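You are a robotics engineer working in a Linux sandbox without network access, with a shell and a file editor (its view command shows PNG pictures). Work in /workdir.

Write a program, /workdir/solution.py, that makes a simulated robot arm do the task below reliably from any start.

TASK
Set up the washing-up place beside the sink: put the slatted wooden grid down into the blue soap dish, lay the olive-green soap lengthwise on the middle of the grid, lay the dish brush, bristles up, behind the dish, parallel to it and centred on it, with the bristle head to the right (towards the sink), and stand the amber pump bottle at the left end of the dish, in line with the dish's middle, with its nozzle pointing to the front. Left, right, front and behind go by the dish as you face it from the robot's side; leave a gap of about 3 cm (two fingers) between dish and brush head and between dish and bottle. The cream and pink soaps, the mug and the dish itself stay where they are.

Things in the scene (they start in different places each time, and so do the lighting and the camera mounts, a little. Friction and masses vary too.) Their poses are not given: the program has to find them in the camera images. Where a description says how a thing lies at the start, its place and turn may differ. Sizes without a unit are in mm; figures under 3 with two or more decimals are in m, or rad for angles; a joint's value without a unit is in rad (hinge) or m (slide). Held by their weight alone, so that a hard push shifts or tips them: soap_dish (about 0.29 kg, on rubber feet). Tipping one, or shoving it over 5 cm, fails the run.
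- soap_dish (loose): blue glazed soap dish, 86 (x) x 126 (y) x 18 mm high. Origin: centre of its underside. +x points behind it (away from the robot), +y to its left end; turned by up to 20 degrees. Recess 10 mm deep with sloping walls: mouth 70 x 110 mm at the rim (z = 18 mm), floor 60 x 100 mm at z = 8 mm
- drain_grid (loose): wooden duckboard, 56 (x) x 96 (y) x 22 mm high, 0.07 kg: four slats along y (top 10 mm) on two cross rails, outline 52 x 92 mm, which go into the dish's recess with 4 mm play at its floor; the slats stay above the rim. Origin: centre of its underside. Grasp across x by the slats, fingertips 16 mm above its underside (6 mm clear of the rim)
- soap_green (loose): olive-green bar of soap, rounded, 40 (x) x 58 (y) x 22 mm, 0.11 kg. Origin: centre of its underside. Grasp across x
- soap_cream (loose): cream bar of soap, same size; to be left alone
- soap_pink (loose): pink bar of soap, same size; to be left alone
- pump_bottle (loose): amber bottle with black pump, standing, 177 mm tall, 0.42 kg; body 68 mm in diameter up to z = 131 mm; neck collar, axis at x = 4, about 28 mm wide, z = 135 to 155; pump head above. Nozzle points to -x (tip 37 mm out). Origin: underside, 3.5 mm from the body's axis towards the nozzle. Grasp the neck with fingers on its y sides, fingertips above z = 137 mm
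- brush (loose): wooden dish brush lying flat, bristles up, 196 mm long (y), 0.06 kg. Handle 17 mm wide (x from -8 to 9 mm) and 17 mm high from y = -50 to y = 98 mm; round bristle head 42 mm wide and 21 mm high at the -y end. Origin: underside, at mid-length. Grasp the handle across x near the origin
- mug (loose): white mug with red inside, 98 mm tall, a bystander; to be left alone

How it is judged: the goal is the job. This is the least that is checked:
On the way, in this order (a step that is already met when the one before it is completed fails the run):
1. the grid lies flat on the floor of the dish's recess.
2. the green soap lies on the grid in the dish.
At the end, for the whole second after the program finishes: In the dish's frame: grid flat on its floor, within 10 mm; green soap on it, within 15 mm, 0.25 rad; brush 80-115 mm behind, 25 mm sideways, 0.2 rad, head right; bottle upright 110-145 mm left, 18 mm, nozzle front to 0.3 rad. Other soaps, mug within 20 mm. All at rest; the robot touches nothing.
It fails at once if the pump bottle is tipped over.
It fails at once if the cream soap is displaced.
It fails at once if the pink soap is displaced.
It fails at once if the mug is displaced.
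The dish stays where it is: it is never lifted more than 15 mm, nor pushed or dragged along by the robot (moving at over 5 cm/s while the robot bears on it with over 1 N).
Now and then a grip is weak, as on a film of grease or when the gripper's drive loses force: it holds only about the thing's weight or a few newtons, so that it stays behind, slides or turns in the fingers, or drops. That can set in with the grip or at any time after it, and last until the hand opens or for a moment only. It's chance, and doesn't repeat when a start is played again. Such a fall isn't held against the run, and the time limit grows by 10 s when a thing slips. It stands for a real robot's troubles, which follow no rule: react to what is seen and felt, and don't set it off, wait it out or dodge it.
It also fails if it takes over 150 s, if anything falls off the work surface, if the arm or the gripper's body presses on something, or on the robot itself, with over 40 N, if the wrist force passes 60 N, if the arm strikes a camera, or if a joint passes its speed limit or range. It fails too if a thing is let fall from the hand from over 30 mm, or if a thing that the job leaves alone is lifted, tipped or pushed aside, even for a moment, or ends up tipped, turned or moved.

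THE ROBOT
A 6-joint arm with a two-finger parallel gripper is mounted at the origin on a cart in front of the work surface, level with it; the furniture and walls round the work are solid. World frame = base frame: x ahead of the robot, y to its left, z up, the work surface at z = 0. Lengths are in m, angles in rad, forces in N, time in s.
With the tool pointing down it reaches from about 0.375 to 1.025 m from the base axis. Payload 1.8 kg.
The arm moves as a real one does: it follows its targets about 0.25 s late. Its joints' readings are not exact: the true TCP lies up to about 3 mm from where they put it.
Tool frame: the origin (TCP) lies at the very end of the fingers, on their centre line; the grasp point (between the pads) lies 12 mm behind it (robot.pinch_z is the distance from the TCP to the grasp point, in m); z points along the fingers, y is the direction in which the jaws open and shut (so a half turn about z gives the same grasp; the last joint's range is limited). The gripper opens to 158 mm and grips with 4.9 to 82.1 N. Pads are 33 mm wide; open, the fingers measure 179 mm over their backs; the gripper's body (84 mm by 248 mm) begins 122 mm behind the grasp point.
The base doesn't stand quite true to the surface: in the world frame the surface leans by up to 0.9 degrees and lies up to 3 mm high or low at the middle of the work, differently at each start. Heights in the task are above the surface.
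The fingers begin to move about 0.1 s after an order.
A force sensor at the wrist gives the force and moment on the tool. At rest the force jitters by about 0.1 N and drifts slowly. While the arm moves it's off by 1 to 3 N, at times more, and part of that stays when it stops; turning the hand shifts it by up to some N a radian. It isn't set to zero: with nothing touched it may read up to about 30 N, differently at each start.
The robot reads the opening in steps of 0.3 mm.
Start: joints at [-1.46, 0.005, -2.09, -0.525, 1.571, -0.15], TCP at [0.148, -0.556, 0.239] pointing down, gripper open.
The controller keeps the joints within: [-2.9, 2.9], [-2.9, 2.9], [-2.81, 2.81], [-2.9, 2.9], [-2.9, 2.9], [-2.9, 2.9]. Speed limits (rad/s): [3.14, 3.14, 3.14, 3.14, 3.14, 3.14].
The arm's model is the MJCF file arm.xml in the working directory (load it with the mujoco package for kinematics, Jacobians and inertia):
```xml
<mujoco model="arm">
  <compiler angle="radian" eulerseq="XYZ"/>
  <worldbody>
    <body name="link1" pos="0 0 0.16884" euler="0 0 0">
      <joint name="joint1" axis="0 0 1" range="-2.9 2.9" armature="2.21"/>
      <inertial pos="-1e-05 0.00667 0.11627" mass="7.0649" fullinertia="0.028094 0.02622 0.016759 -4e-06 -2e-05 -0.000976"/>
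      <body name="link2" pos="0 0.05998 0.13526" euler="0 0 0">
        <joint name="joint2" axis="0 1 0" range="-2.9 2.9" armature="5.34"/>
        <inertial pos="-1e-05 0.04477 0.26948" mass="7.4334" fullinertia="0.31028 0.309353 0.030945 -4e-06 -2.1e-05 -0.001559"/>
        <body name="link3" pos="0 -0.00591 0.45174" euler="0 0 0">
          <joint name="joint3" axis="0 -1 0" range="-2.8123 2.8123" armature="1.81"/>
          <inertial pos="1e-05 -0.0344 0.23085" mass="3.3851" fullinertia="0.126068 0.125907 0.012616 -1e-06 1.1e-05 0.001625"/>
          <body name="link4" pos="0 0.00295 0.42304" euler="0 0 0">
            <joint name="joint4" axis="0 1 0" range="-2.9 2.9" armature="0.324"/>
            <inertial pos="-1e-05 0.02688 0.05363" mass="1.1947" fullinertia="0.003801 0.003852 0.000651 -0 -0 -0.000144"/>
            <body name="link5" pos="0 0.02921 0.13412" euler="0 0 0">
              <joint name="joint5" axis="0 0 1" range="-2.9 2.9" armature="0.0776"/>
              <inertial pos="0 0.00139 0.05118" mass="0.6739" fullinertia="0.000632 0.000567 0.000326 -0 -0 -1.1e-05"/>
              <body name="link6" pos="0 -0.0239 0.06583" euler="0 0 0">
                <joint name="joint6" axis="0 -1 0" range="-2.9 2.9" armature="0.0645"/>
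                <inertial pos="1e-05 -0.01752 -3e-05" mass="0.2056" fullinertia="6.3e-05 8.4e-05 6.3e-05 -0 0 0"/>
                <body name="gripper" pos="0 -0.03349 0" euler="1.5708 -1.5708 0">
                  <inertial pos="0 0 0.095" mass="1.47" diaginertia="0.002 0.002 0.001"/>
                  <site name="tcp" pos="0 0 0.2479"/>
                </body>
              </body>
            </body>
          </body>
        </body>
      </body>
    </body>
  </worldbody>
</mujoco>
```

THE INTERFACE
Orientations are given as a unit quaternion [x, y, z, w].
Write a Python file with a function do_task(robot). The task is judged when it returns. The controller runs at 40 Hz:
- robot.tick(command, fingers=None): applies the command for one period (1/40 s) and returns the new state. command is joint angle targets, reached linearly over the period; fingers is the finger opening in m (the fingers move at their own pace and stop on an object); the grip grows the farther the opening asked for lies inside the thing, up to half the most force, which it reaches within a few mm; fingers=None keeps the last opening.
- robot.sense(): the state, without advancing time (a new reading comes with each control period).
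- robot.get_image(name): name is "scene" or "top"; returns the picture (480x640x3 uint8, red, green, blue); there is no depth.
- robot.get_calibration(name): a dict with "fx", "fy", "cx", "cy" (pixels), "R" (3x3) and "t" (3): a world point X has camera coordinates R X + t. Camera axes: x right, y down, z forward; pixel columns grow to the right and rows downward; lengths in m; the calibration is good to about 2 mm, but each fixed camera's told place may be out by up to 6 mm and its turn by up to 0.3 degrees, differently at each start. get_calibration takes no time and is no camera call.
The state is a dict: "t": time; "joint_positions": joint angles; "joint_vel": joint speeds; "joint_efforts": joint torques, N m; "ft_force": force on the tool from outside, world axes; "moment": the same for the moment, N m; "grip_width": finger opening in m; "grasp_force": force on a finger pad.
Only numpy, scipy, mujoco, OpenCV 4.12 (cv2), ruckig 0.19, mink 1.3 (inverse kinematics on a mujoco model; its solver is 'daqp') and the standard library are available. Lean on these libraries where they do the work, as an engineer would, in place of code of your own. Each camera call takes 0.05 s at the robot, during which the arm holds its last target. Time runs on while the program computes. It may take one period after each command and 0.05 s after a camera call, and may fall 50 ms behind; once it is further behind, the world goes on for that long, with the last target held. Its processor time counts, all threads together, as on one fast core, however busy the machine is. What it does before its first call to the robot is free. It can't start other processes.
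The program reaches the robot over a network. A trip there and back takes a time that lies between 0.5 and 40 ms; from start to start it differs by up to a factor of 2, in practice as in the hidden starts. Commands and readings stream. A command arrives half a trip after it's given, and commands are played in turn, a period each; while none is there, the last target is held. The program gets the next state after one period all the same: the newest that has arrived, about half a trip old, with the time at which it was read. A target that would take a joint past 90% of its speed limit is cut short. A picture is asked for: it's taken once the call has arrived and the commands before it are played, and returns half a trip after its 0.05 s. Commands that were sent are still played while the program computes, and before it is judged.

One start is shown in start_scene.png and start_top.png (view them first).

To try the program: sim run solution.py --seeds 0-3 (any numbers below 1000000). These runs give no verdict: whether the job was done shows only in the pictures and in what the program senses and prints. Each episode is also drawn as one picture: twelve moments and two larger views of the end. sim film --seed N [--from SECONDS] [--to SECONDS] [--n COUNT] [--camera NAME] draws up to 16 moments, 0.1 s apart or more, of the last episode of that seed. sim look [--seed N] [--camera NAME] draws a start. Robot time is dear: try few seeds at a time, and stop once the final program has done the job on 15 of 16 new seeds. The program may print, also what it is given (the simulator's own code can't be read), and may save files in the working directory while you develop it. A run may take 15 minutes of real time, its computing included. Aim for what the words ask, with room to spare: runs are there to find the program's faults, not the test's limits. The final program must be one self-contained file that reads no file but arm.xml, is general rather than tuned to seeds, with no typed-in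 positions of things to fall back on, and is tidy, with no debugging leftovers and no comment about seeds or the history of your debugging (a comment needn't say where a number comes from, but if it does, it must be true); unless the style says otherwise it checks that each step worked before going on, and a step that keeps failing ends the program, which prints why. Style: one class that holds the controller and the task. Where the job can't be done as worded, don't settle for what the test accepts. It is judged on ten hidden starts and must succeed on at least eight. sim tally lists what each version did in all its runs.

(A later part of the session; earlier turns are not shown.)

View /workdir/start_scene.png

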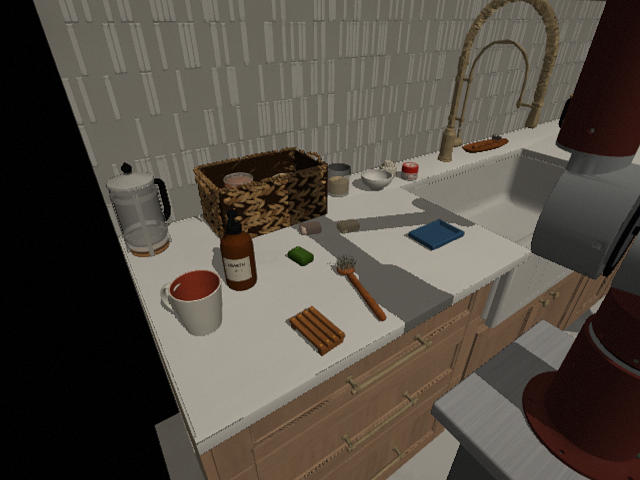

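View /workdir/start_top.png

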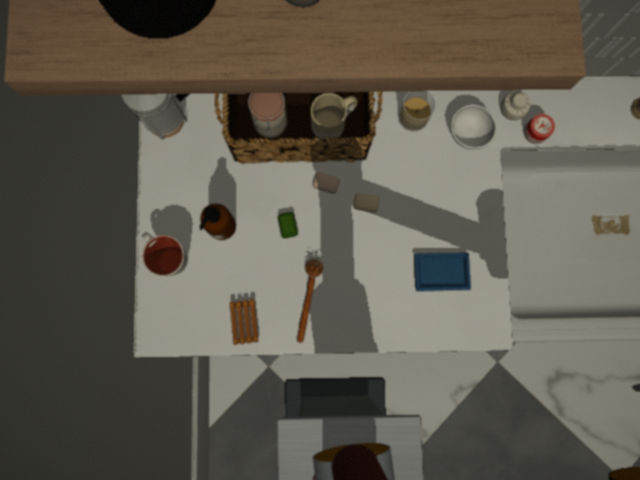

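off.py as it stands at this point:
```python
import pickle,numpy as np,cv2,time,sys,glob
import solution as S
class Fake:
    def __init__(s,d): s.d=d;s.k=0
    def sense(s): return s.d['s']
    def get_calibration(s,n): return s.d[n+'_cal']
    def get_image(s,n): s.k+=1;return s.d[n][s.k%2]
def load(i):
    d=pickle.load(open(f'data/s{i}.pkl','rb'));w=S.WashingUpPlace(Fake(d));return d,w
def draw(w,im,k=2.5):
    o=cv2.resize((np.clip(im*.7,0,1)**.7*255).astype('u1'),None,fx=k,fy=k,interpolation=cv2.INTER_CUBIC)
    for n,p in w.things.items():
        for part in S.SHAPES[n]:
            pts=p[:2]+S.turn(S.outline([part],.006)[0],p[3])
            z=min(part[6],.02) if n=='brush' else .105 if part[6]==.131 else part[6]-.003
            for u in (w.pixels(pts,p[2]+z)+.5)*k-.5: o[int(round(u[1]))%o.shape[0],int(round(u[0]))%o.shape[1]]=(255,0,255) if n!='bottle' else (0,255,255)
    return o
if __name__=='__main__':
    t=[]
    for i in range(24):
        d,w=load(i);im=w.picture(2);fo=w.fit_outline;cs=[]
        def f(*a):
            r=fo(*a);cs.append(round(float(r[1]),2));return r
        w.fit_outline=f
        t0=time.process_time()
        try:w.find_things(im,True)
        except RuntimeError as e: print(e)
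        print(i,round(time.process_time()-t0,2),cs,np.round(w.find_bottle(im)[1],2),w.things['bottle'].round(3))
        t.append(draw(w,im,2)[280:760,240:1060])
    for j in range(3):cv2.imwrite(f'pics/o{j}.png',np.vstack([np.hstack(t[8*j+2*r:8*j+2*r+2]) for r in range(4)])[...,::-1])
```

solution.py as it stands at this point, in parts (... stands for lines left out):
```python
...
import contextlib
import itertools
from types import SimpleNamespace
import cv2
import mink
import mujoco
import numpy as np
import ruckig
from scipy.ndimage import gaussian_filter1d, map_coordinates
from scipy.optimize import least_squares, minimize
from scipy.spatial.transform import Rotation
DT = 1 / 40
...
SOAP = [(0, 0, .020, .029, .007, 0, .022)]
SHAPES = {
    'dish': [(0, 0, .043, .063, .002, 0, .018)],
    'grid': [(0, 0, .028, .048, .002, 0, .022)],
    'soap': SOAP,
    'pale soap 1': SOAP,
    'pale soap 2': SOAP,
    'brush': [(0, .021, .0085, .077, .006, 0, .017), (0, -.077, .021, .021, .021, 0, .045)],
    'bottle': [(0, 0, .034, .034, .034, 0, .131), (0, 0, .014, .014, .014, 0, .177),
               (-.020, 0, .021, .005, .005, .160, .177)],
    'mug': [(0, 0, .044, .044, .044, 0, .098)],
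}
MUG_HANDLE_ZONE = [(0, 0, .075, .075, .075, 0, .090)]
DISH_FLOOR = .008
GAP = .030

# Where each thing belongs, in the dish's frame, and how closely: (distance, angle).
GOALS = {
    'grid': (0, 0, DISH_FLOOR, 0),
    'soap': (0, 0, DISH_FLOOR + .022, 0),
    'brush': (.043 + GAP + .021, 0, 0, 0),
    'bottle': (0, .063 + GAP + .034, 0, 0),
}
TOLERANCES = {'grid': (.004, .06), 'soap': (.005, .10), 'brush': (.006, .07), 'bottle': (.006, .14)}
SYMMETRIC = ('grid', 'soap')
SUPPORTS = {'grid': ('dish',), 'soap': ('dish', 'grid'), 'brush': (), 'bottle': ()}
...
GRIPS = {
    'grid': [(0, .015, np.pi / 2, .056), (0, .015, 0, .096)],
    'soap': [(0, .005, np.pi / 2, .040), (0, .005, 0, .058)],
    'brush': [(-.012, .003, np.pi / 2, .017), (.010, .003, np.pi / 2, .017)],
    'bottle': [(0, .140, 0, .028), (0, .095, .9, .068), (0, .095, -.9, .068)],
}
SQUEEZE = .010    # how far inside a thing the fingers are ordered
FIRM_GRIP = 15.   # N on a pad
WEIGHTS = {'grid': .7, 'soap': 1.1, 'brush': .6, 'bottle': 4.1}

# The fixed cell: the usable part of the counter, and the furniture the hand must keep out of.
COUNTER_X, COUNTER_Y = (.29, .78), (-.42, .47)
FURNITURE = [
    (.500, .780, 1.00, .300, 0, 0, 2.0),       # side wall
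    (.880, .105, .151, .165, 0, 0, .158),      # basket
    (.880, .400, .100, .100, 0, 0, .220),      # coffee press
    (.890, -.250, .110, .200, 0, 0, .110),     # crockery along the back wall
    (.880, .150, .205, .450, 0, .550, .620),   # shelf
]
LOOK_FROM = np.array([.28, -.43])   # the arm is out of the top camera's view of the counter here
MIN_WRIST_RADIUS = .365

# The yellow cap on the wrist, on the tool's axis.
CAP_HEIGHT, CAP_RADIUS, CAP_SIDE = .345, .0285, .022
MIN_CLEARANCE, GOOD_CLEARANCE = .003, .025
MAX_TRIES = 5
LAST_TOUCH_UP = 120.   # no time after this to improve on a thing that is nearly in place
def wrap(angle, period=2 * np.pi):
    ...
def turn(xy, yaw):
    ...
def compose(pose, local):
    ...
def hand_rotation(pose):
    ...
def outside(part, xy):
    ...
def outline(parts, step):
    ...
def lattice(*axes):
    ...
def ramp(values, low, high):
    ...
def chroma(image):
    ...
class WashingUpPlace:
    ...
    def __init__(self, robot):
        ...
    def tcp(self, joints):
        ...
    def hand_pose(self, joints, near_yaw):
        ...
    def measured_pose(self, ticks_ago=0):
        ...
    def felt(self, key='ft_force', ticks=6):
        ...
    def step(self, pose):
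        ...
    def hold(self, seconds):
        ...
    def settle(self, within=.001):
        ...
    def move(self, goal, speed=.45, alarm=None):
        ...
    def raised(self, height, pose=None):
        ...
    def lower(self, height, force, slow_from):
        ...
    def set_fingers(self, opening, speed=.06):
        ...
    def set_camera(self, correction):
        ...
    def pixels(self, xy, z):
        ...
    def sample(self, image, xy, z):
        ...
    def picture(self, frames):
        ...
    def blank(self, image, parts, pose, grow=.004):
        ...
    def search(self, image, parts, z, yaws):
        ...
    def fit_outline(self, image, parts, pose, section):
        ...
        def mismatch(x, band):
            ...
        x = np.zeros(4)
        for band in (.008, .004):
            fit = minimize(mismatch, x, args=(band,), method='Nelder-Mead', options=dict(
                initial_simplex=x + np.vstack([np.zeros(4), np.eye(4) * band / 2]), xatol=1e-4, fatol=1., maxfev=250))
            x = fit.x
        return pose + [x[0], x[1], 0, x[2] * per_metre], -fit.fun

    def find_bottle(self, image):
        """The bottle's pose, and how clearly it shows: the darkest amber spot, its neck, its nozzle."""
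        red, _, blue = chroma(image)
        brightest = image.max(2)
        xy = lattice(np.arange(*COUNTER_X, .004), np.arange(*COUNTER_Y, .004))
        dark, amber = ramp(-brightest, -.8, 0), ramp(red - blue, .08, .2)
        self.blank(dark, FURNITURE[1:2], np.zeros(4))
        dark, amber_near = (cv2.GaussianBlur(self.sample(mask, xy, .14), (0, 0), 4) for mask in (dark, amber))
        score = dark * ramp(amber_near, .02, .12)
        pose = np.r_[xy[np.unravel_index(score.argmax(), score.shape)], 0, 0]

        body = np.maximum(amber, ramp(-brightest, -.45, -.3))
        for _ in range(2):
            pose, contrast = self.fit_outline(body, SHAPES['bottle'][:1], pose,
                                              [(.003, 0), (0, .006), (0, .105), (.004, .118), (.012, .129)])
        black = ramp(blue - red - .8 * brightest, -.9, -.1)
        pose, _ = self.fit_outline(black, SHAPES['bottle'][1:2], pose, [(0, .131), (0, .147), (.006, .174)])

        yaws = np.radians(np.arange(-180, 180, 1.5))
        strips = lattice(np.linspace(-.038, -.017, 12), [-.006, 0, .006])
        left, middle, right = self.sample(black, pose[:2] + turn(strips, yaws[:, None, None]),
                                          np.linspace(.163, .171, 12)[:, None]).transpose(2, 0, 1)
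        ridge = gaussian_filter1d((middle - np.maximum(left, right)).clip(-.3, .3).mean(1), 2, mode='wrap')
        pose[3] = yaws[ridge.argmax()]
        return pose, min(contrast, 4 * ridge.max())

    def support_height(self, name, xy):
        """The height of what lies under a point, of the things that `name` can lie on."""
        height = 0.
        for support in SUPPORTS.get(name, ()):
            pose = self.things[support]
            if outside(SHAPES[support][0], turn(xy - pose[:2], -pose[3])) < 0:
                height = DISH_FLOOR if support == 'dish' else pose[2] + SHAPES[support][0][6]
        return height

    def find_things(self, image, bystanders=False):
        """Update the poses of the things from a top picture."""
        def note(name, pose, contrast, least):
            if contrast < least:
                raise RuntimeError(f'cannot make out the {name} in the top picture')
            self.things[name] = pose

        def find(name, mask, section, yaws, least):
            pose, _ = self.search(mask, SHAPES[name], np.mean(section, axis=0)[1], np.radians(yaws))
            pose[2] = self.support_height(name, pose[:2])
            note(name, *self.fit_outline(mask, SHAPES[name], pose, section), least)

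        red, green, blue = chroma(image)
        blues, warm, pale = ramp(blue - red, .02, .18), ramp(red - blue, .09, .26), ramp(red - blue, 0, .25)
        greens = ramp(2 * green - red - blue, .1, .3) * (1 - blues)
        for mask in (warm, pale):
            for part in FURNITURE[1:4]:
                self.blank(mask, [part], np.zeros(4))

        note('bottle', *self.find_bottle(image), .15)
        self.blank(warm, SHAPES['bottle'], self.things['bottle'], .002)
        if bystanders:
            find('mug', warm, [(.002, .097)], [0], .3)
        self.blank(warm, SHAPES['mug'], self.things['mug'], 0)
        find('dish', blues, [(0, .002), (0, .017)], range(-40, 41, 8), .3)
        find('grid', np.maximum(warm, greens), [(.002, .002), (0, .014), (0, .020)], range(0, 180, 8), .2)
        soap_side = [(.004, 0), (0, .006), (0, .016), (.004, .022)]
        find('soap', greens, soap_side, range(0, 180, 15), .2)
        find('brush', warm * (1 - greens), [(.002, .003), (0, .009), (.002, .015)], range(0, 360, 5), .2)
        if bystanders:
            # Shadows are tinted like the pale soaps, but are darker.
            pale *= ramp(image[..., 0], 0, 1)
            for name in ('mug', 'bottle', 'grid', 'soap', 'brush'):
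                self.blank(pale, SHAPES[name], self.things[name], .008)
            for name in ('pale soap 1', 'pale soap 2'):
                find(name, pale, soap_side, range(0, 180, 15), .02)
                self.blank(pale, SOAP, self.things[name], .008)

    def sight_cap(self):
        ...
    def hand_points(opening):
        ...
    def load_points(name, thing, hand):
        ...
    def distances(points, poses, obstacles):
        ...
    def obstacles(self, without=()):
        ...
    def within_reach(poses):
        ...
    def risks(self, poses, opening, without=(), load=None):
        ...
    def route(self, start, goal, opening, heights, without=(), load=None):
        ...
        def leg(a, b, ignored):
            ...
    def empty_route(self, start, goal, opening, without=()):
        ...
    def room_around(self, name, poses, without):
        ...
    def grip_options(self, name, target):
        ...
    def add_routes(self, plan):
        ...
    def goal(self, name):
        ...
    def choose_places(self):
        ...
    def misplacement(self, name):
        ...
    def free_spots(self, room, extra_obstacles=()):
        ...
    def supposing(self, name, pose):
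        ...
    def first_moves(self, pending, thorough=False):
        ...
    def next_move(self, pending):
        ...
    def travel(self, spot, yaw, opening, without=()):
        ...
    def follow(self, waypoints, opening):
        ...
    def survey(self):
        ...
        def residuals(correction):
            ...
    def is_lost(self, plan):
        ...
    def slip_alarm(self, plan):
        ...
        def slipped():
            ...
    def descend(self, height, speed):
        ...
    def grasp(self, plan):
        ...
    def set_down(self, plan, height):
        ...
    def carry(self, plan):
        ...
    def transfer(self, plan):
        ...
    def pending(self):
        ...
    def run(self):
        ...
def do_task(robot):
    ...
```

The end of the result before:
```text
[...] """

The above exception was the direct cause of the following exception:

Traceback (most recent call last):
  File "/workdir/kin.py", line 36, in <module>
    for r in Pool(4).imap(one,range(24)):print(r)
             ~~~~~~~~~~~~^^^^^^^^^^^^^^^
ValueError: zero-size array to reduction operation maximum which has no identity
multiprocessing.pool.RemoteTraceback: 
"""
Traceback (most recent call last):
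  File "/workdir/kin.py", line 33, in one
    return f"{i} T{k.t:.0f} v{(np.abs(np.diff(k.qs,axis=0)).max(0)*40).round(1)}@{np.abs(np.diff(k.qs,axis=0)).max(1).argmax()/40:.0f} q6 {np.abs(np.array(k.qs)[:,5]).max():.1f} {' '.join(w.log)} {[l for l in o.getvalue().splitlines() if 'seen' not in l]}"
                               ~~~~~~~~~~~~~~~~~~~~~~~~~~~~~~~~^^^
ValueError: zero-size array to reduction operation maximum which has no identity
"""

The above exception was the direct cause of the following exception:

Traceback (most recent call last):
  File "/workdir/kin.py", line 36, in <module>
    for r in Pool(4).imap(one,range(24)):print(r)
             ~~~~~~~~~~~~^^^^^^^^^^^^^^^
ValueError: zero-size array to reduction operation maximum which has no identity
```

```bash
cd /workdir; python off.py 2>&1 | cut -c1-170 | head -40
```

```text
0 0.68 [0.89, 0.89, 0.74, 0.84, 0.91, 0.93, 0.96, 0.85, 0.23, 0.2, 0.89, 0.89, 0.74] 0.89 [ 0.358  0.316  0.    -0.602]
1 0.56 [0.89, 0.89, 0.6, 0.85, 0.92, 0.92, 0.95, 0.84, 0.21, 0.18, 0.89, 0.89, 0.6] 0.73 [0.635 0.29  0.    0.576]
2 0.59 [0.91, 0.91, 0.63, 0.85, 0.92, 0.92, 0.94, 0.84, 0.22, 0.21, 0.91, 0.91, 0.63] 0.77 [0.63  0.248 0.    0.759]
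3 0.53 [0.85, 0.85, 0.72, 0.84, 0.91, 0.92, 0.95, 0.84, 0.2, 0.19, 0.85, 0.85, 0.72] 0.85 [ 0.511  0.253  0.    -0.367]
cannot make out the bottle in the top picture
Traceback (most recent call last):
  File "/workdir/off.py", line 28, in <module>
    print(i,round(time.process_time()-t0,2),cs,np.round(w.find_bottle(im)[1],2),w.things['bottle'].round(3))
                                                                                ~~~~~~~~^^^^^^^^^^
KeyError: 'bottle'
```

```bash
cd /workdir; python - <<'E'
s=open('solution.py').read()
a=s.index('    def find_bottle');b=s.index('    def support_height')
s=s[:a]+'''    def find_bottle(self, image):
        """The bottle's pose, and how clearly it shows: the darkest amber spot with a neck and a nozzle."""
        red, _, blue = chroma(image)
        brightest = image.max(2)
        dark, amber = ramp(-brightest, -.8, 0), ramp(red - blue, .08, .2)
        body = np.maximum(amber, ramp(-brightest, -.45, -.3))
        black = ramp(blue - red - .8 * brightest, -.9, -.1)
        for mask in (dark, amber):
            self.blank(mask, FURNITURE[1:4], np.zeros(4))
        xy = lattice(np.arange(*COUNTER_X, .004), np.arange(*COUNTER_Y, .004))
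        dark, amber = (cv2.GaussianBlur(self.sample(mask, xy, .14), (0, 0), 4) for mask in (dark, amber))
        score = dark * ramp(amber, .02, .12)

        yaws = np.radians(np.arange(-180, 180, 1.5))
        nozzles = turn(lattice(np.linspace(-.038, -.017, 12), [-.006, 0, .006]), yaws[:, None, None])
        candidates = []
        for _ in range(2):
            pose = np.r_[xy[np.unravel_index(score.argmax(), score.shape)], 0, 0]
            score[np.linalg.norm(xy - pose[:2], axis=2) < .06] = 0
            pose, body_contrast = self.fit_outline(body, SHAPES['bottle'][:1], pose, BOTTLE_SIDE)
            pose, neck_contrast = self.fit_outline(black, SHAPES['bottle'][1:2], pose, NECK_SIDE)
            left, middle, right = self.sample(black, pose[:2] + nozzles,
                                              np.linspace(.163, .171, 12)[:, None]).transpose(2, 0, 1)
            ridge = gaussian_filter1d((middle - np.maximum(left, right)).clip(-.3, .3).mean(1), 2, mode='wrap')
            pose[3] = yaws[ridge.argmax()]
            candidates.append((pose, min(body_contrast, 1.5 * neck_contrast, 4 * ridge.max())))
        return max(candidates, key=lambda candidate: candidate[1])

'''+s[b:]
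s=s.replace('''DISH_FLOOR = .008
''','''DISH_FLOOR = .008
''').replace('''# Where each thing belongs''','''# The sides that make up the things' silhouettes, as (inset, height) pairs.
DISH_SIDE = [(0, .002), (0, .017)]
GRID_SIDE = [(.002, .002), (0, .014), (0, .020)]
SOAP_SIDE = [(.004, 0), (0, .006), (0, .016), (.004, .022)]
BRUSH_SIDE = [(.002, .003), (0, .009), (.002, .015)]
BOTTLE_SIDE = [(.003, 0), (0, .006), (0, .105), (.004, .118), (.012, .129)]
NECK_SIDE = [(0, .131), (0, .147), (.006, .174)]
MUG_RIM = [(.002, .097)]

# Where each thing belongs''')
s=s.replace("warm, [(.002, .097)], [0]","warm, MUG_RIM, [0]").replace("blues, [(0, .002), (0, .017)],","blues, DISH_SIDE,").replace("[(.002, .002), (0, .014), (0, .020)], range","GRID_SIDE, range").replace("        soap_side = [(.004, 0), (0, .006), (0, .016), (.004, .022)]\n","").replace("soap_side","SOAP_SIDE").replace("[(.002, .003), (0, .009), (.002, .015)], range","BRUSH_SIDE, range")
s=s.replace('''            for part in FURNITURE[1:4]:
                self.blank(mask, [part], np.zeros(4))
''','''            self.blank(mask, FURNITURE[1:4], np.zeros(4))
''')
s=s.replace("(.890, -.250, .110, .200, 0, 0, .110), ","(.890, -.300, .115, .250, 0, 0, .110), ")
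open('solution.py','w').write(s)
E
export OMP_NUM_THREADS=1; python off.py | cut -c1-190;  python kin.py | cut -c1-8 | tr '\n' ';'; python kin.py | grep -c FAIL
```

View /workdir/pics/o1.png

View /workdir/pics/o0.png

```text
0 0.65 [0.89, 0.74, 0.62, 0.05, 0.84, 0.91, 0.93, 0.96, 0.85, 0.23, 0.2, 0.89, 0.74, 0.62, 0.05] 0.89 [ 0.358  0.316  0.    -0.602]
1 0.65 [0.89, 0.6, 0.52, 0.13, 0.85, 0.92, 0.92, 0.95, 0.84, 0.21, 0.18, 0.89, 0.6, 0.52, 0.13] 0.73 [0.635 0.29  0.    0.576]
2 0.66 [0.91, 0.63, 0.67, 0.12, 0.85, 0.92, 0.92, 0.94, 0.84, 0.22, 0.21, 0.91, 0.63, 0.67, 0.12] 0.77 [0.63  0.248 0.    0.759]
3 0.62 [0.85, 0.72, 0.58, 0.1, 0.84, 0.91, 0.92, 0.95, 0.84, 0.2, 0.19, 0.85, 0.72, 0.58, 0.1] 0.85 [ 0.511  0.253  0.    -0.367]
4 0.58 [0.1, 0.0, 0.89, 0.75, 0.82, 0.88, 0.91, 0.95, 0.85, 0.39, 0.38, 0.1, 0.0, 0.89, 0.75] 0.89 [ 0.467  0.031  0.    -0.157]
5 0.43 [0.94, 0.68, 0.68, 0.1, 0.84, 0.91, 0.93, 0.95, 0.86, 0.31, 0.31, 0.94, 0.68, 0.68, 0.1] 0.72 [0.623 0.349 0.    0.759]
6 0.43 [0.88, 0.36, 0.6, 0.13, 0.81, 0.88, 0.91, 0.93, 0.85, 0.15, 0.21, 0.88, 0.36, 0.6, 0.13] 0.54 [ 0.577  0.268  0.    -0.785]
7 0.43 [0.94, 0.65, 0.65, 0.04, 0.83, 0.91, 0.93, 0.95, 0.86, 0.31, 0.29, 0.94, 0.65, 0.65, 0.04] 0.69 [0.639 0.306 0.    0.785]
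8 0.48 [0.91, 0.65, 0.65, 0.11, 0.83, 0.9, 0.91, 0.95, 0.85, 0.24, 0.14, 0.91, 0.65, 0.65, 0.11] 0.78 [ 0.641  0.353  0.    -0.314]
9 0.46 [0.81, 0.66, 0.11, 0.0, 0.8, 0.87, 0.92, 0.95, 0.84, 0.42, 0.42, 0.81, 0.66, 0.11, 0.0] 0.81 [ 0.601  0.297  0.    -0.445]
10 0.48 [0.78, 0.4, 0.6, 0.09, 0.76, 0.9, 0.89, 0.93, 0.81, 0.19, 0.17, 0.78, 0.4, 0.6, 0.09] 0.59 [ 0.677  0.256  0.    -0.55 ]
11 0.51 [0.93, 0.63, 0.54, 0.11, 0.87, 0.92, 0.9, 0.95, 0.82, 0.16, 0.17, 0.93, 0.63, 0.54, 0.11] 0.73 [0.603 0.306 0.    0.262]
12 0.44 [0.93, 0.68, 0.62, 0.09, 0.83, 0.91, 0.92, 0.94, 0.85, 0.31, 0.29, 0.93, 0.68, 0.62, 0.09] 0.74 [ 0.622  0.336  0.    -0.079]
13 0.44 [0.82, 0.36, 0.54, 0.14, 0.74, 0.9, 0.9, 0.92, 0.8, 0.18, 0.17, 0.82, 0.36, 0.54, 0.14] 0.45 [0.661 0.253 0.    0.052]
14 0.47 [0.88, 0.69, 0.52, 0.06, 0.88, 0.92, 0.92, 0.95, 0.84, 0.2, 0.18, 0.88, 0.69, 0.52, 0.06] 0.88 [ 0.492  0.034  0.    -0.445]
15 0.49 [0.82, 0.44, 0.46, 0.17, 0.73, 0.87, 0.9, 0.9, 0.83, 0.25, 0.25, 0.82, 0.44, 0.46, 0.17] 0.59 [ 0.618  0.29   0.    -0.183]
16 0.42 [0.88, 0.42, 0.63, 0.16, 0.69, 0.87, 0.92, 0.81, 0.86, 0.21, 0.22, 0.88, 0.42, 0.63, 0.16] 0.48 [0.625 0.344 0.    0.105]
17 0.52 [0.94, 0.75, 0.57, 0.04, 0.82, 0.91, 0.94, 0.96, 0.85, 0.31, 0.26, 0.94, 0.75, 0.57, 0.04] 0.93 [0.521 0.228 0.    0.236]
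18 0.71 [0.8, 0.61, 0.51, 0.1, 0.84, 0.91, 0.91, 0.93, 0.84, 0.21, 0.19, 0.8, 0.61, 0.51, 0.1] 0.71 [0.561 0.361 0.    0.367]
19 0.7 [0.9, 0.41, 0.51, 0.12, 0.67, 0.91, 0.92, 0.88, 0.81, 0.29, 0.27, 0.9, 0.41, 0.51, 0.12] 0.61 [ 0.427  0.037  0.    -0.105]
20 0.69 [0.6, 0.59, 0.63, 0.05, 0.9, 0.78, 0.92, 0.93, 0.82, 0.21, 0.19, 0.6, 0.59, 0.63, 0.05] 0.6 [0.614 0.331 0.    0.497]
21 0.64 [0.83, 0.32, 0.61, 0.11, 0.62, 0.92, 0.89, 0.83, 0.82, 0.27, 0.28, 0.83, 0.32, 0.61, 0.11] 0.48 [ 0.416  0.149  0.    -0.471]
22 0.62 [0.92, 0.76, 0.56, 0.13, 0.83, 0.89, 0.91, 0.95, 0.85, 0.34, 0.35, 0.92, 0.76, 0.56, 0.13] 0.92 [ 0.517  0.039  0.    -0.131]
23 0.61 [0.86, 0.61, 0.62, 0.1, 0.86, 0.9, 0.9, 0.95, 0.84, 0.15, 0.17, 0.86, 0.61, 0.62, 0.1] 0.79 [0.659 0.221 0.    0.052]
0 T84 v[;1 T85 v[;2 T83 v[;3 T84 v[;4 T81 v[;5 T87 v[;6 T83 v[;7 T86 v[;8 T83 v[;9 T83 v[;10 T87 v;11 T83 v;12 T82 v;13 T84 v;14 T86 v;15 T85 v;16 T86 v;17 T85 v;18 T84 v;19 T88 v;20 T85 v;21 T87 v;22 T83 v;23 T85 v;0
```

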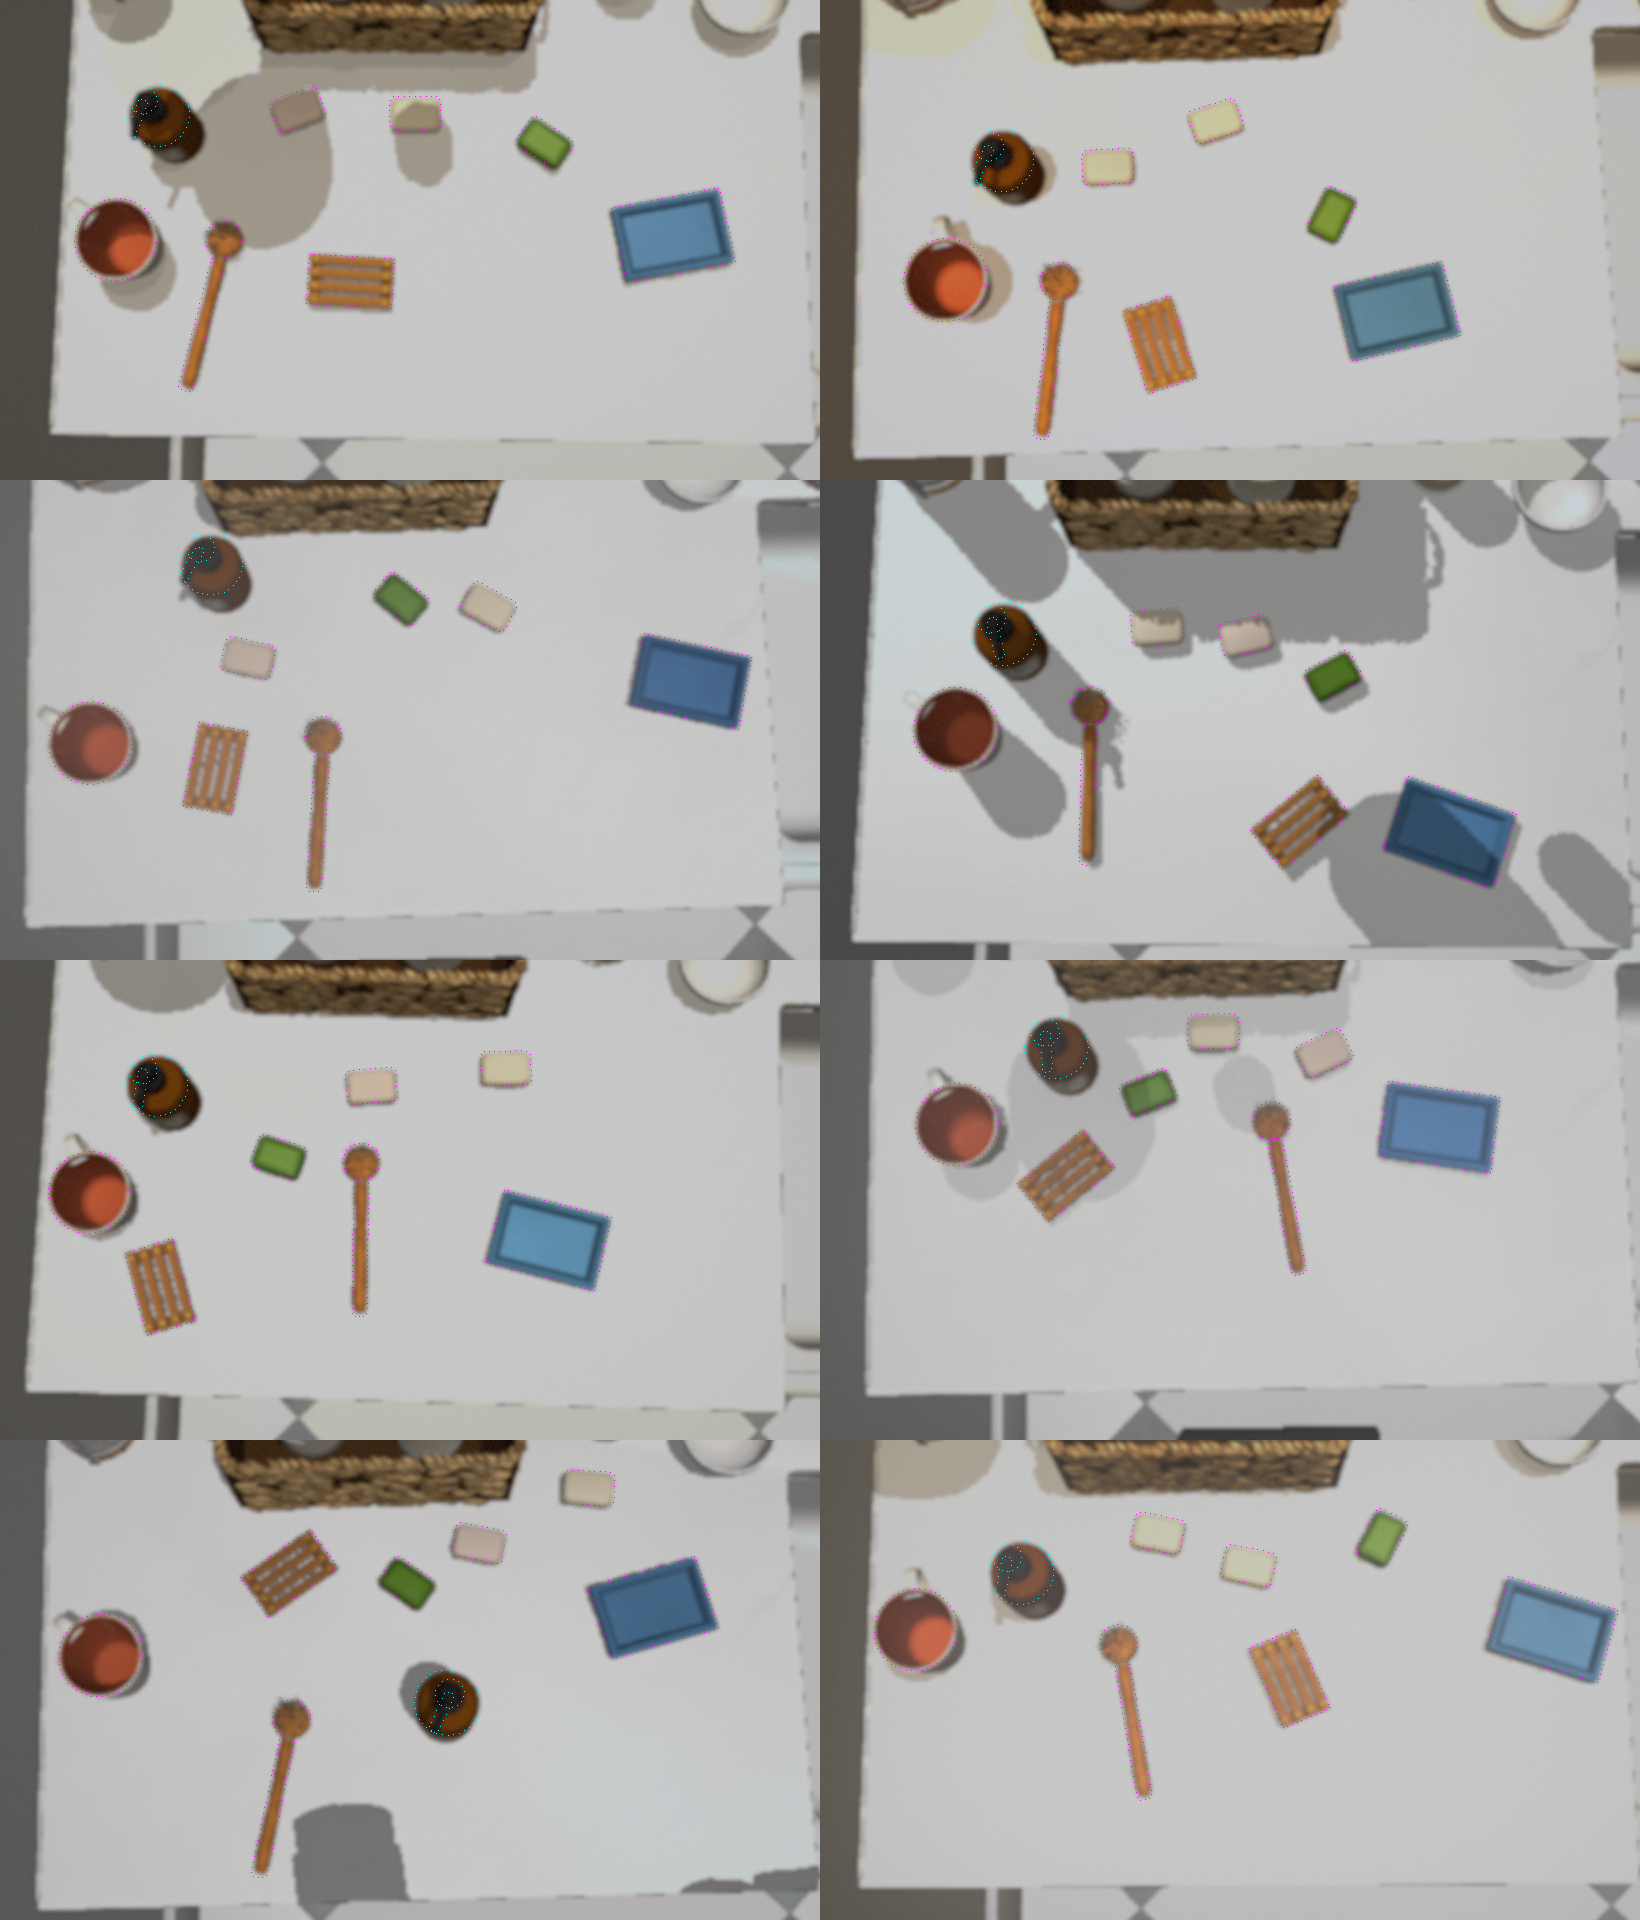

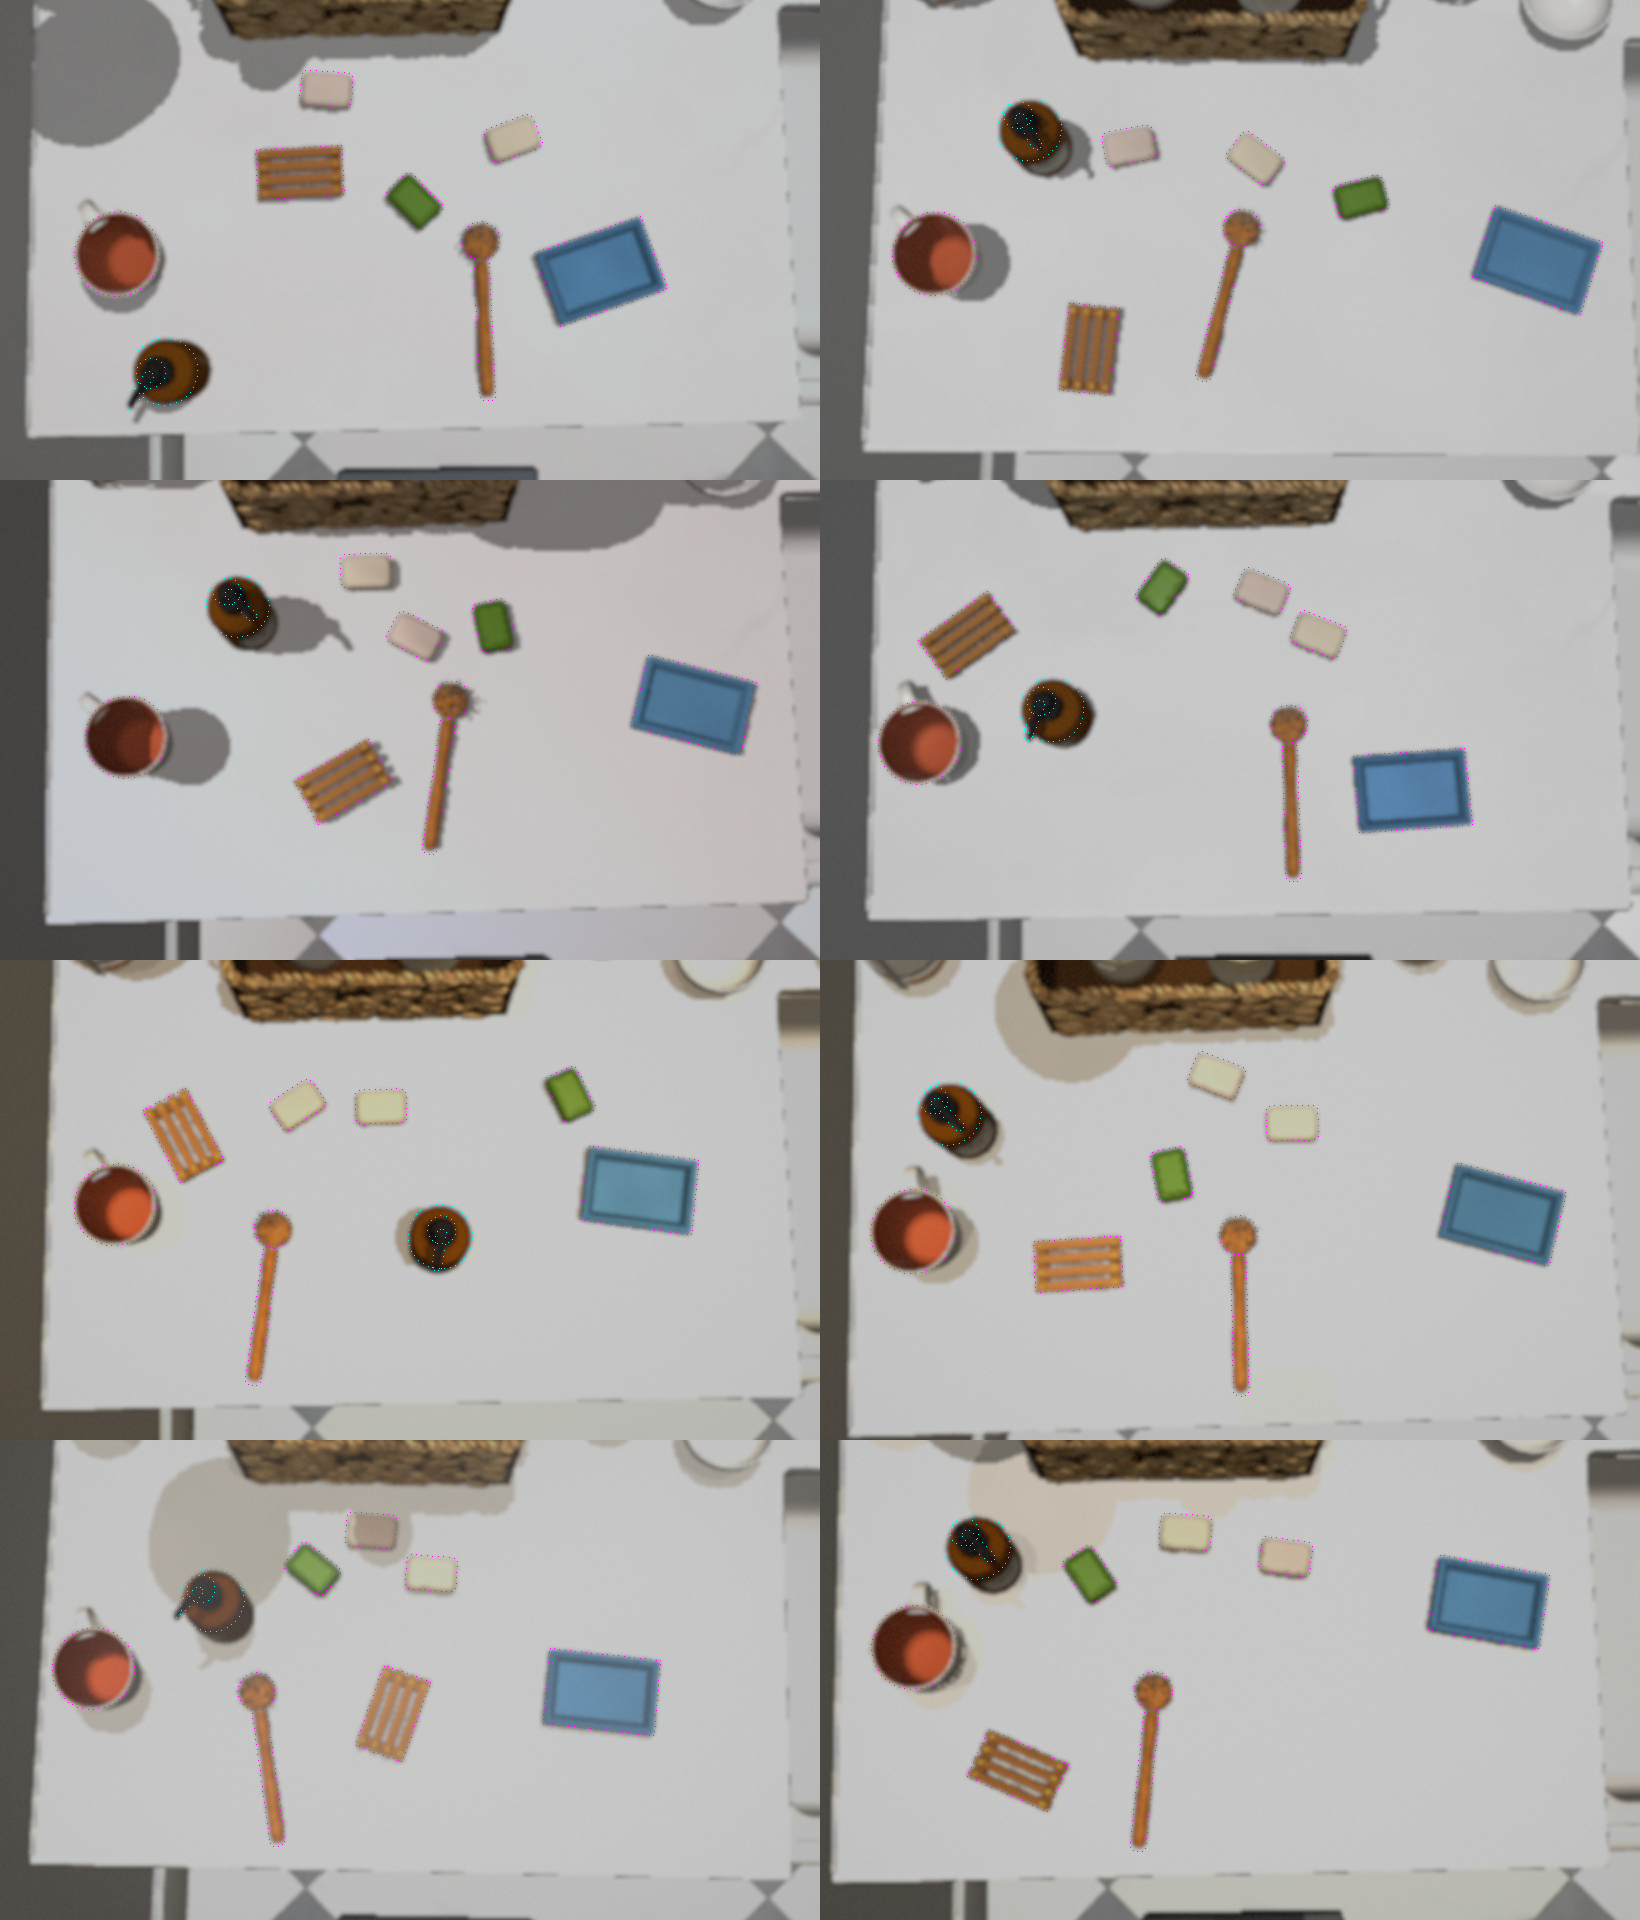

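```bash
cd /workdir; python - <<'E'
s=open('solution.py').read()
s=s.replace('''        xy = lattice(np.arange(*COUNTER_X, .004), np.arange(*COUNTER_Y, .004))
        dark, amber =''','''        xy = lattice(np.arange(*COUNTER_X, .004), np.arange(*COUNTER_Y, .004))
        dark, amber =''').replace('''        score = dark * ramp(amber, .02, .12)
''','''        score = (dark * ramp(amber, .02, .12))[8:-8, 24:-12]   # the wall and the sink are dark too
        xy = xy[8:-8, 24:-12]
''')
open('solution.py','w').write(s)
E
python off.py | grep -c cannot; cat solution.py hook.py > dev.py; sim run dev.py --seeds 10,18,21,23
```

```text
0
seed 10: ran (94.35 s, 4.03 s of it while the program computed)
  peaks (forces smoothed over 0.04 s; joint_speed as a share of its limit): {'wrist_N': 20.81, 'joint_speed': 0.58}
  printed:
    8.1 lower 13.8 F [-6.  2. 10.]
    15.0 lower 17.6 F [-7. -0. 16.]
    21.7 lower 16.5 F [-0. -0.  1.]
    22.5 cam [ 1.4  0.3 -3.1  2.4 -0.5  0. ] res [ 0.2 -0.1  0.2  0.1 -0.4 -0.3 -0.2 -0.2  0.   0.1  0.2  0.4] tilt [11.3 -5.5]
    22.5   off {} dish [ 546.8 -279.5 -247.6]
    22.5 grid cost 0.27 w 0.056 pick [ 0.462  0.263  0.015 -0.2    0.   ] a 0 0.12 c 1 0.065
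    28.8  grip 55.7 41 F 0.1
    36.9 lower 0.4 F [-0.  0.  5.]
    40.1   off {'grid': (-0.4, 1.9, 0.006)} dish [ 546.8 -279.5 -248.6]
    40.1 soap cost 0.87 w 0.04 pick [ 0.651  0.049  0.014  0.873 -0.55 ] a 0 0.085 c 1 0.064
    46.0  grip 39.9 41 F 0.2
    51.5 lower 0.9 F [-0.  0.  4.]
    54.7   off {'grid': (-0.5, 1.9, 0.007), 'soap': (0.3, -0.1, -0.003)} dish [ 546.8 -279.5 -248.4]
    54.7 brush cost 0.2 w 0.017 pick [ 0.431  0.147  0.003 -0.081  0.   ] a 0 0.085 c 1 0.053
    60.9  grip 16.8 41 F 0.6
    69.1 lower -0.1 F [ 0. -0.  2.]
    72.5   off {'grid': (-0.6, 1.9, 0.006), 'soap': (0.3, -0.0, -0.001), 'brush': (-0.3, 2.8, 0.005)} dish [ 546.8 -279.5 -249.1]
    72.5 bottle cost 0.07 w 0.028 pick [ 0.675  0.254  0.14  -0.55   0.   ] a 0 0.2 c 1 0.154
    80.7  grip 28.5 41 F 0.7
    88.7 lower 0.2 F [-1. -0.  6.]
    92.5   off {'grid': (-0.5, 1.9, 0.005), 'soap': (0.4, -0.1, -0.004), 'brush': (-0.2, 3.0, 0.005), 'bottle': (0.5, 1.7, -0.014)} dish [ 546.7 -279.5 -248.2]
    grid: seen -0.5 mm, +1.9 mm, +0.00 rad from its place
    soap: seen +0.4 mm, -0.1 mm, -0.00 rad from its place
    brush: seen -0.2 mm, +3.0 mm, +0.01 rad from its place
    bottle: seen +0.5 mm, +1.7 mm, -0.01 rad from its place
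    /workdir/logs/1799218116439055171.pkl
seed 18: ran (89.47 s, 2.65 s of it while the program computed)
  peaks (forces smoothed over 0.04 s; joint_speed as a share of its limit): {'wrist_N': 16.35, 'joint_speed': 0.44}
  printed:
    7.4 lower 14.9 F [-5.  4. 10.]
    14.5 lower 17.3 F [-5. -2. 11.]
    21.4 lower 14.7 F [-6. -3. 13.]
    22.2 cam [-1.8 -3.2  3.1  2.2 -0.3  1.2] res [ 0.1  0.   0.   0.  -0.1  0.1  0.1 -0.1 -0.1 -0.1  0.   0. ] tilt [-11.6  -2.4]
    22.2   off {} dish [ 450.2 -244.7 -293.1]
    22.2 grid cost 0.09 w 0.056 pick [ 0.515  0.047  0.015 -1.353  0.   ] a 0 0.085 c 0 0.065
    27.4  grip 55.7 41 F 0.6
    33.3 lower 0.4 F [-0. -0.  4.]
    36.4   off {'grid': (0.5, -0.2, 0.006)} dish [ 450.2 -244.7 -294.1]
    36.4 soap cost 0.63 w 0.058 pick [ 0.664  0.122  0.005 -0.079  0.   ] a 0 0.085 c 1 0.055
    42.8  grip 58.0 41 F 0.2
    48.8 lower 0.6 F [-0.  0.  6.]
    51.9   off {'grid': (0.5, -0.1, 0.007), 'soap': (2.0, 0.7, 0.001)} dish [ 450.1 -244.7 -294.6]
    51.9 brush cost 0.22 w 0.017 pick [0.423 0.218 0.003 0.117 0.   ] a 0 0.085 c 0 0.053
    57.9  grip 16.8 41 F 0.7
    65.9 lower 0.0 F [-0.  0.  5.]
    69.1   off {'grid': (0.4, -0.2, 0.005), 'soap': (2.0, 0.5, -0.0), 'brush': (-1.3, 0.4, 0.004)} dish [ 450.2 -244.7 -294.1]
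    69.1 bottle cost 1.21 w 0.068 pick [0.56  0.355 0.095 1.267 0.   ] a 0 0.12 c 0 0.109
    76.3  grip 63.8 40 F -0.1
    84.2 lower 0.3 F [-1.  1.  7.]
    87.7   off {'grid': (0.4, -0.1, 0.004), 'soap': (2.1, 0.6, 0.001), 'brush': (-1.3, 0.3, 0.003), 'bottle': (1.7, 0.8, 0.006)} dish [ 450.1 -244.7 -293.6]
    grid: seen +0.4 mm, -0.1 mm, +0.00 rad from its place
    soap: seen +2.1 mm, +0.6 mm, +0.00 rad from its place
    brush: seen -1.3 mm, +0.3 mm, +0.00 rad from its place
    bottle: seen +1.7 mm, +0.8 mm, +0.01 rad from its place
    /workdir/logs/1799218110288615885.pkl
seed 21: ran (93.26 s, 3.82 s of it while the program computed)
  peaks (forces smoothed over 0.04 s; joint_speed as a share of its limit): {'wrist_N': 21.17, 'joint_speed': 0.35}
  printed:
    6.6 lower 20.8 F [-5.  6. 13.]
    14.3 lower 13.7 F [-7. -2. 11.]
    20.8 lower 16.6 F [-7. -4. 16.]
    21.6 cam [-0.5 -3.1 -9.1  2.9 -1.9  1. ] res [ 0.1 -0.1 -0.   0.1  0.1  0.5  0.   0.4 -0.2 -0.5 -0.  -0.3] tilt [14.1  6.8]
    21.6   off {} dish [ 542.9 -261.4 -290.3]
    21.6 grid cost 1.19 w 0.096 pick [ 0.598  0.359  0.018 -1.5    0.2  ] a 0 0.12 c 1 0.068
    28.0  grip 94.9 41 F 0.2
    35.5 lower 4.3 F [-0.  0.  1.]
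    38.7   off {'grid': (1.2, 0.6, 0.0)} dish [ 542.9 -261.4 -290.8]
    38.7 soap cost 0.53 w 0.058 pick [ 0.611  0.186  0.005 -0.042  0.   ] a 0 0.085 c 1 0.055
    44.9  grip 58.0 41 F 0.3
    50.8 lower 0.5 F [ 0. -0.  2.]
    54.0   off {'grid': (1.1, 0.6, -0.0), 'soap': (0.6, 0.5, 0.011)} dish [ 542.9 -261.5 -290.6]
    54.0 brush cost 0.46 w 0.017 pick [0.478 0.224 0.006 0.086 0.2  ] a 0 0.2 c 1 0.056
    62.1  grip 16.8 41 F 0.3
    70.6 lower -0.2 F [ 0. -0.  3.]
    74.1   off {'grid': (1.2, 0.7, -0.0), 'soap': (0.7, 0.6, 0.016), 'brush': (0.3, 2.9, 0.002)} dish [ 542.9 -261.5 -290.6]
    74.1 bottle cost 0.03 w 0.028 pick [ 0.411  0.141  0.14  -0.471  0.   ] a 0 0.2 c 0 0.154
    81.2  grip 28.5 41 F 0.4
    87.6 lower -0.2 F [-1.  1.  6.]
    91.4   off {'grid': (1.1, 0.7, -0.0), 'soap': (0.6, 0.5, 0.015), 'brush': (0.3, 2.8, 0.003), 'bottle': (-0.6, 0.8, 0.055)} dish [ 542.9 -261.5 -290.7]
    grid: seen +1.1 mm, +0.7 mm, -0.00 rad from its place
    soap: seen +0.6 mm, +0.5 mm, +0.02 rad from its place
    brush: seen +0.3 mm, +2.8 mm, +0.00 rad from its place
    bottle: seen -0.6 mm, +0.8 mm, +0.06 rad from its place
    /workdir/logs/1799218118050642722.pkl
seed 23: ran (91.07 s, 3.58 s of it while the program computed)
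  peaks (forces smoothed over 0.04 s; joint_speed as a share of its limit): {'wrist_N': 19.22, 'joint_speed': 0.6}
  printed:
    6.7 lower 19.3 F [-5.  5. 12.]
    13.2 lower 18.4 F [-6.  2.  9.]
    20.4 lower 14.1 F [-5. -3. 12.]
    21.2 cam [ 1.8  1.5 -2.1 -0.4 -1.2 -3. ] res [ 0.2 -0.2  0.  -0.1 -0.2  0.1 -0.1  0.3  0.1 -0.3 -0.   0.3] tilt [-4.7  7.9]
    the bottle cannot go exactly where asked, as something that has to stay is in the way: it goes -10 mm behind and -14 mm left of there
    21.2   off {} dish [ 601.1 -208.5 -273.5]
    21.2 grid cost 0.09 w 0.056 pick [0.522 0.183 0.015 0.532 0.   ] a 0 0.085 c 1 0.065
    26.8  grip 55.7 41 F 0.5
    33.9 lower 0.4 F [0. 0. 3.]
    37.4   off {'grid': (1.9, 1.4, -0.002)} dish [ 601.2 -208.4 -273.3]
    37.4 soap cost 0.81 w 0.04 pick [ 0.634  0.004  0.011 -0.78  -0.4  ] a 0 0.085 c 0 0.061
    43.4  grip 39.9 41 F 0.0
    48.4 lower 0.8 F [-0.  1.  5.]
    51.7   off {'grid': (1.9, 1.4, -0.003), 'soap': (0.2, 0.7, 0.011)} dish [ 601.2 -208.3 -273.6]
    51.7 brush cost 0.2 w 0.017 pick [ 0.485  0.021  0.003 -0.078  0.   ] a 0 0.085 c 1 0.053
    58.2  grip 16.8 41 F 0.6
    66.0 lower -0.1 F [-0.  0.  2.]
    69.6   off {'grid': (1.9, 1.4, -0.001), 'soap': (0.2, 0.8, 0.009), 'brush': (1.0, 1.8, 0.004)} dish [ 601.2 -208.3 -273.8]
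    69.6 bottle cost 0.03 w 0.028 pick [0.658 0.223 0.14  0.052 0.   ] a 0 0.2 c 1 0.154
    77.7  grip 28.5 41 F 0.2
    85.3 lower 0.1 F [-1. -0.  6.]
    89.3   off {'grid': (1.9, 0.7, -0.001), 'soap': (0.2, 0.5, 0.001), 'brush': (1.0, 2.0, 0.003), 'bottle': (2.0, 1.4, 0.011)} dish [ 601.2 -208.4 -272.6]
    grid: seen +1.9 mm, +0.7 mm, -0.00 rad from its place
    soap: seen +0.2 mm, +0.5 mm, +0.00 rad from its place
    brush: seen +1.0 mm, +2.0 mm, +0.00 rad from its place
    bottle: seen +2.0 mm, +1.4 mm, +0.01 rad from its place
    /workdir/logs/1799218117124573699.pkl
seed 10 drawn, picture: /workdir/pics/film_31_10.png
seed 18 drawn, picture: /workdir/pics/film_31_18.png
seed 21 drawn, picture: /workdir/pics/film_31_21.png
seed 23 drawn, picture: /workdir/pics/film_31_23.png
4 run
```

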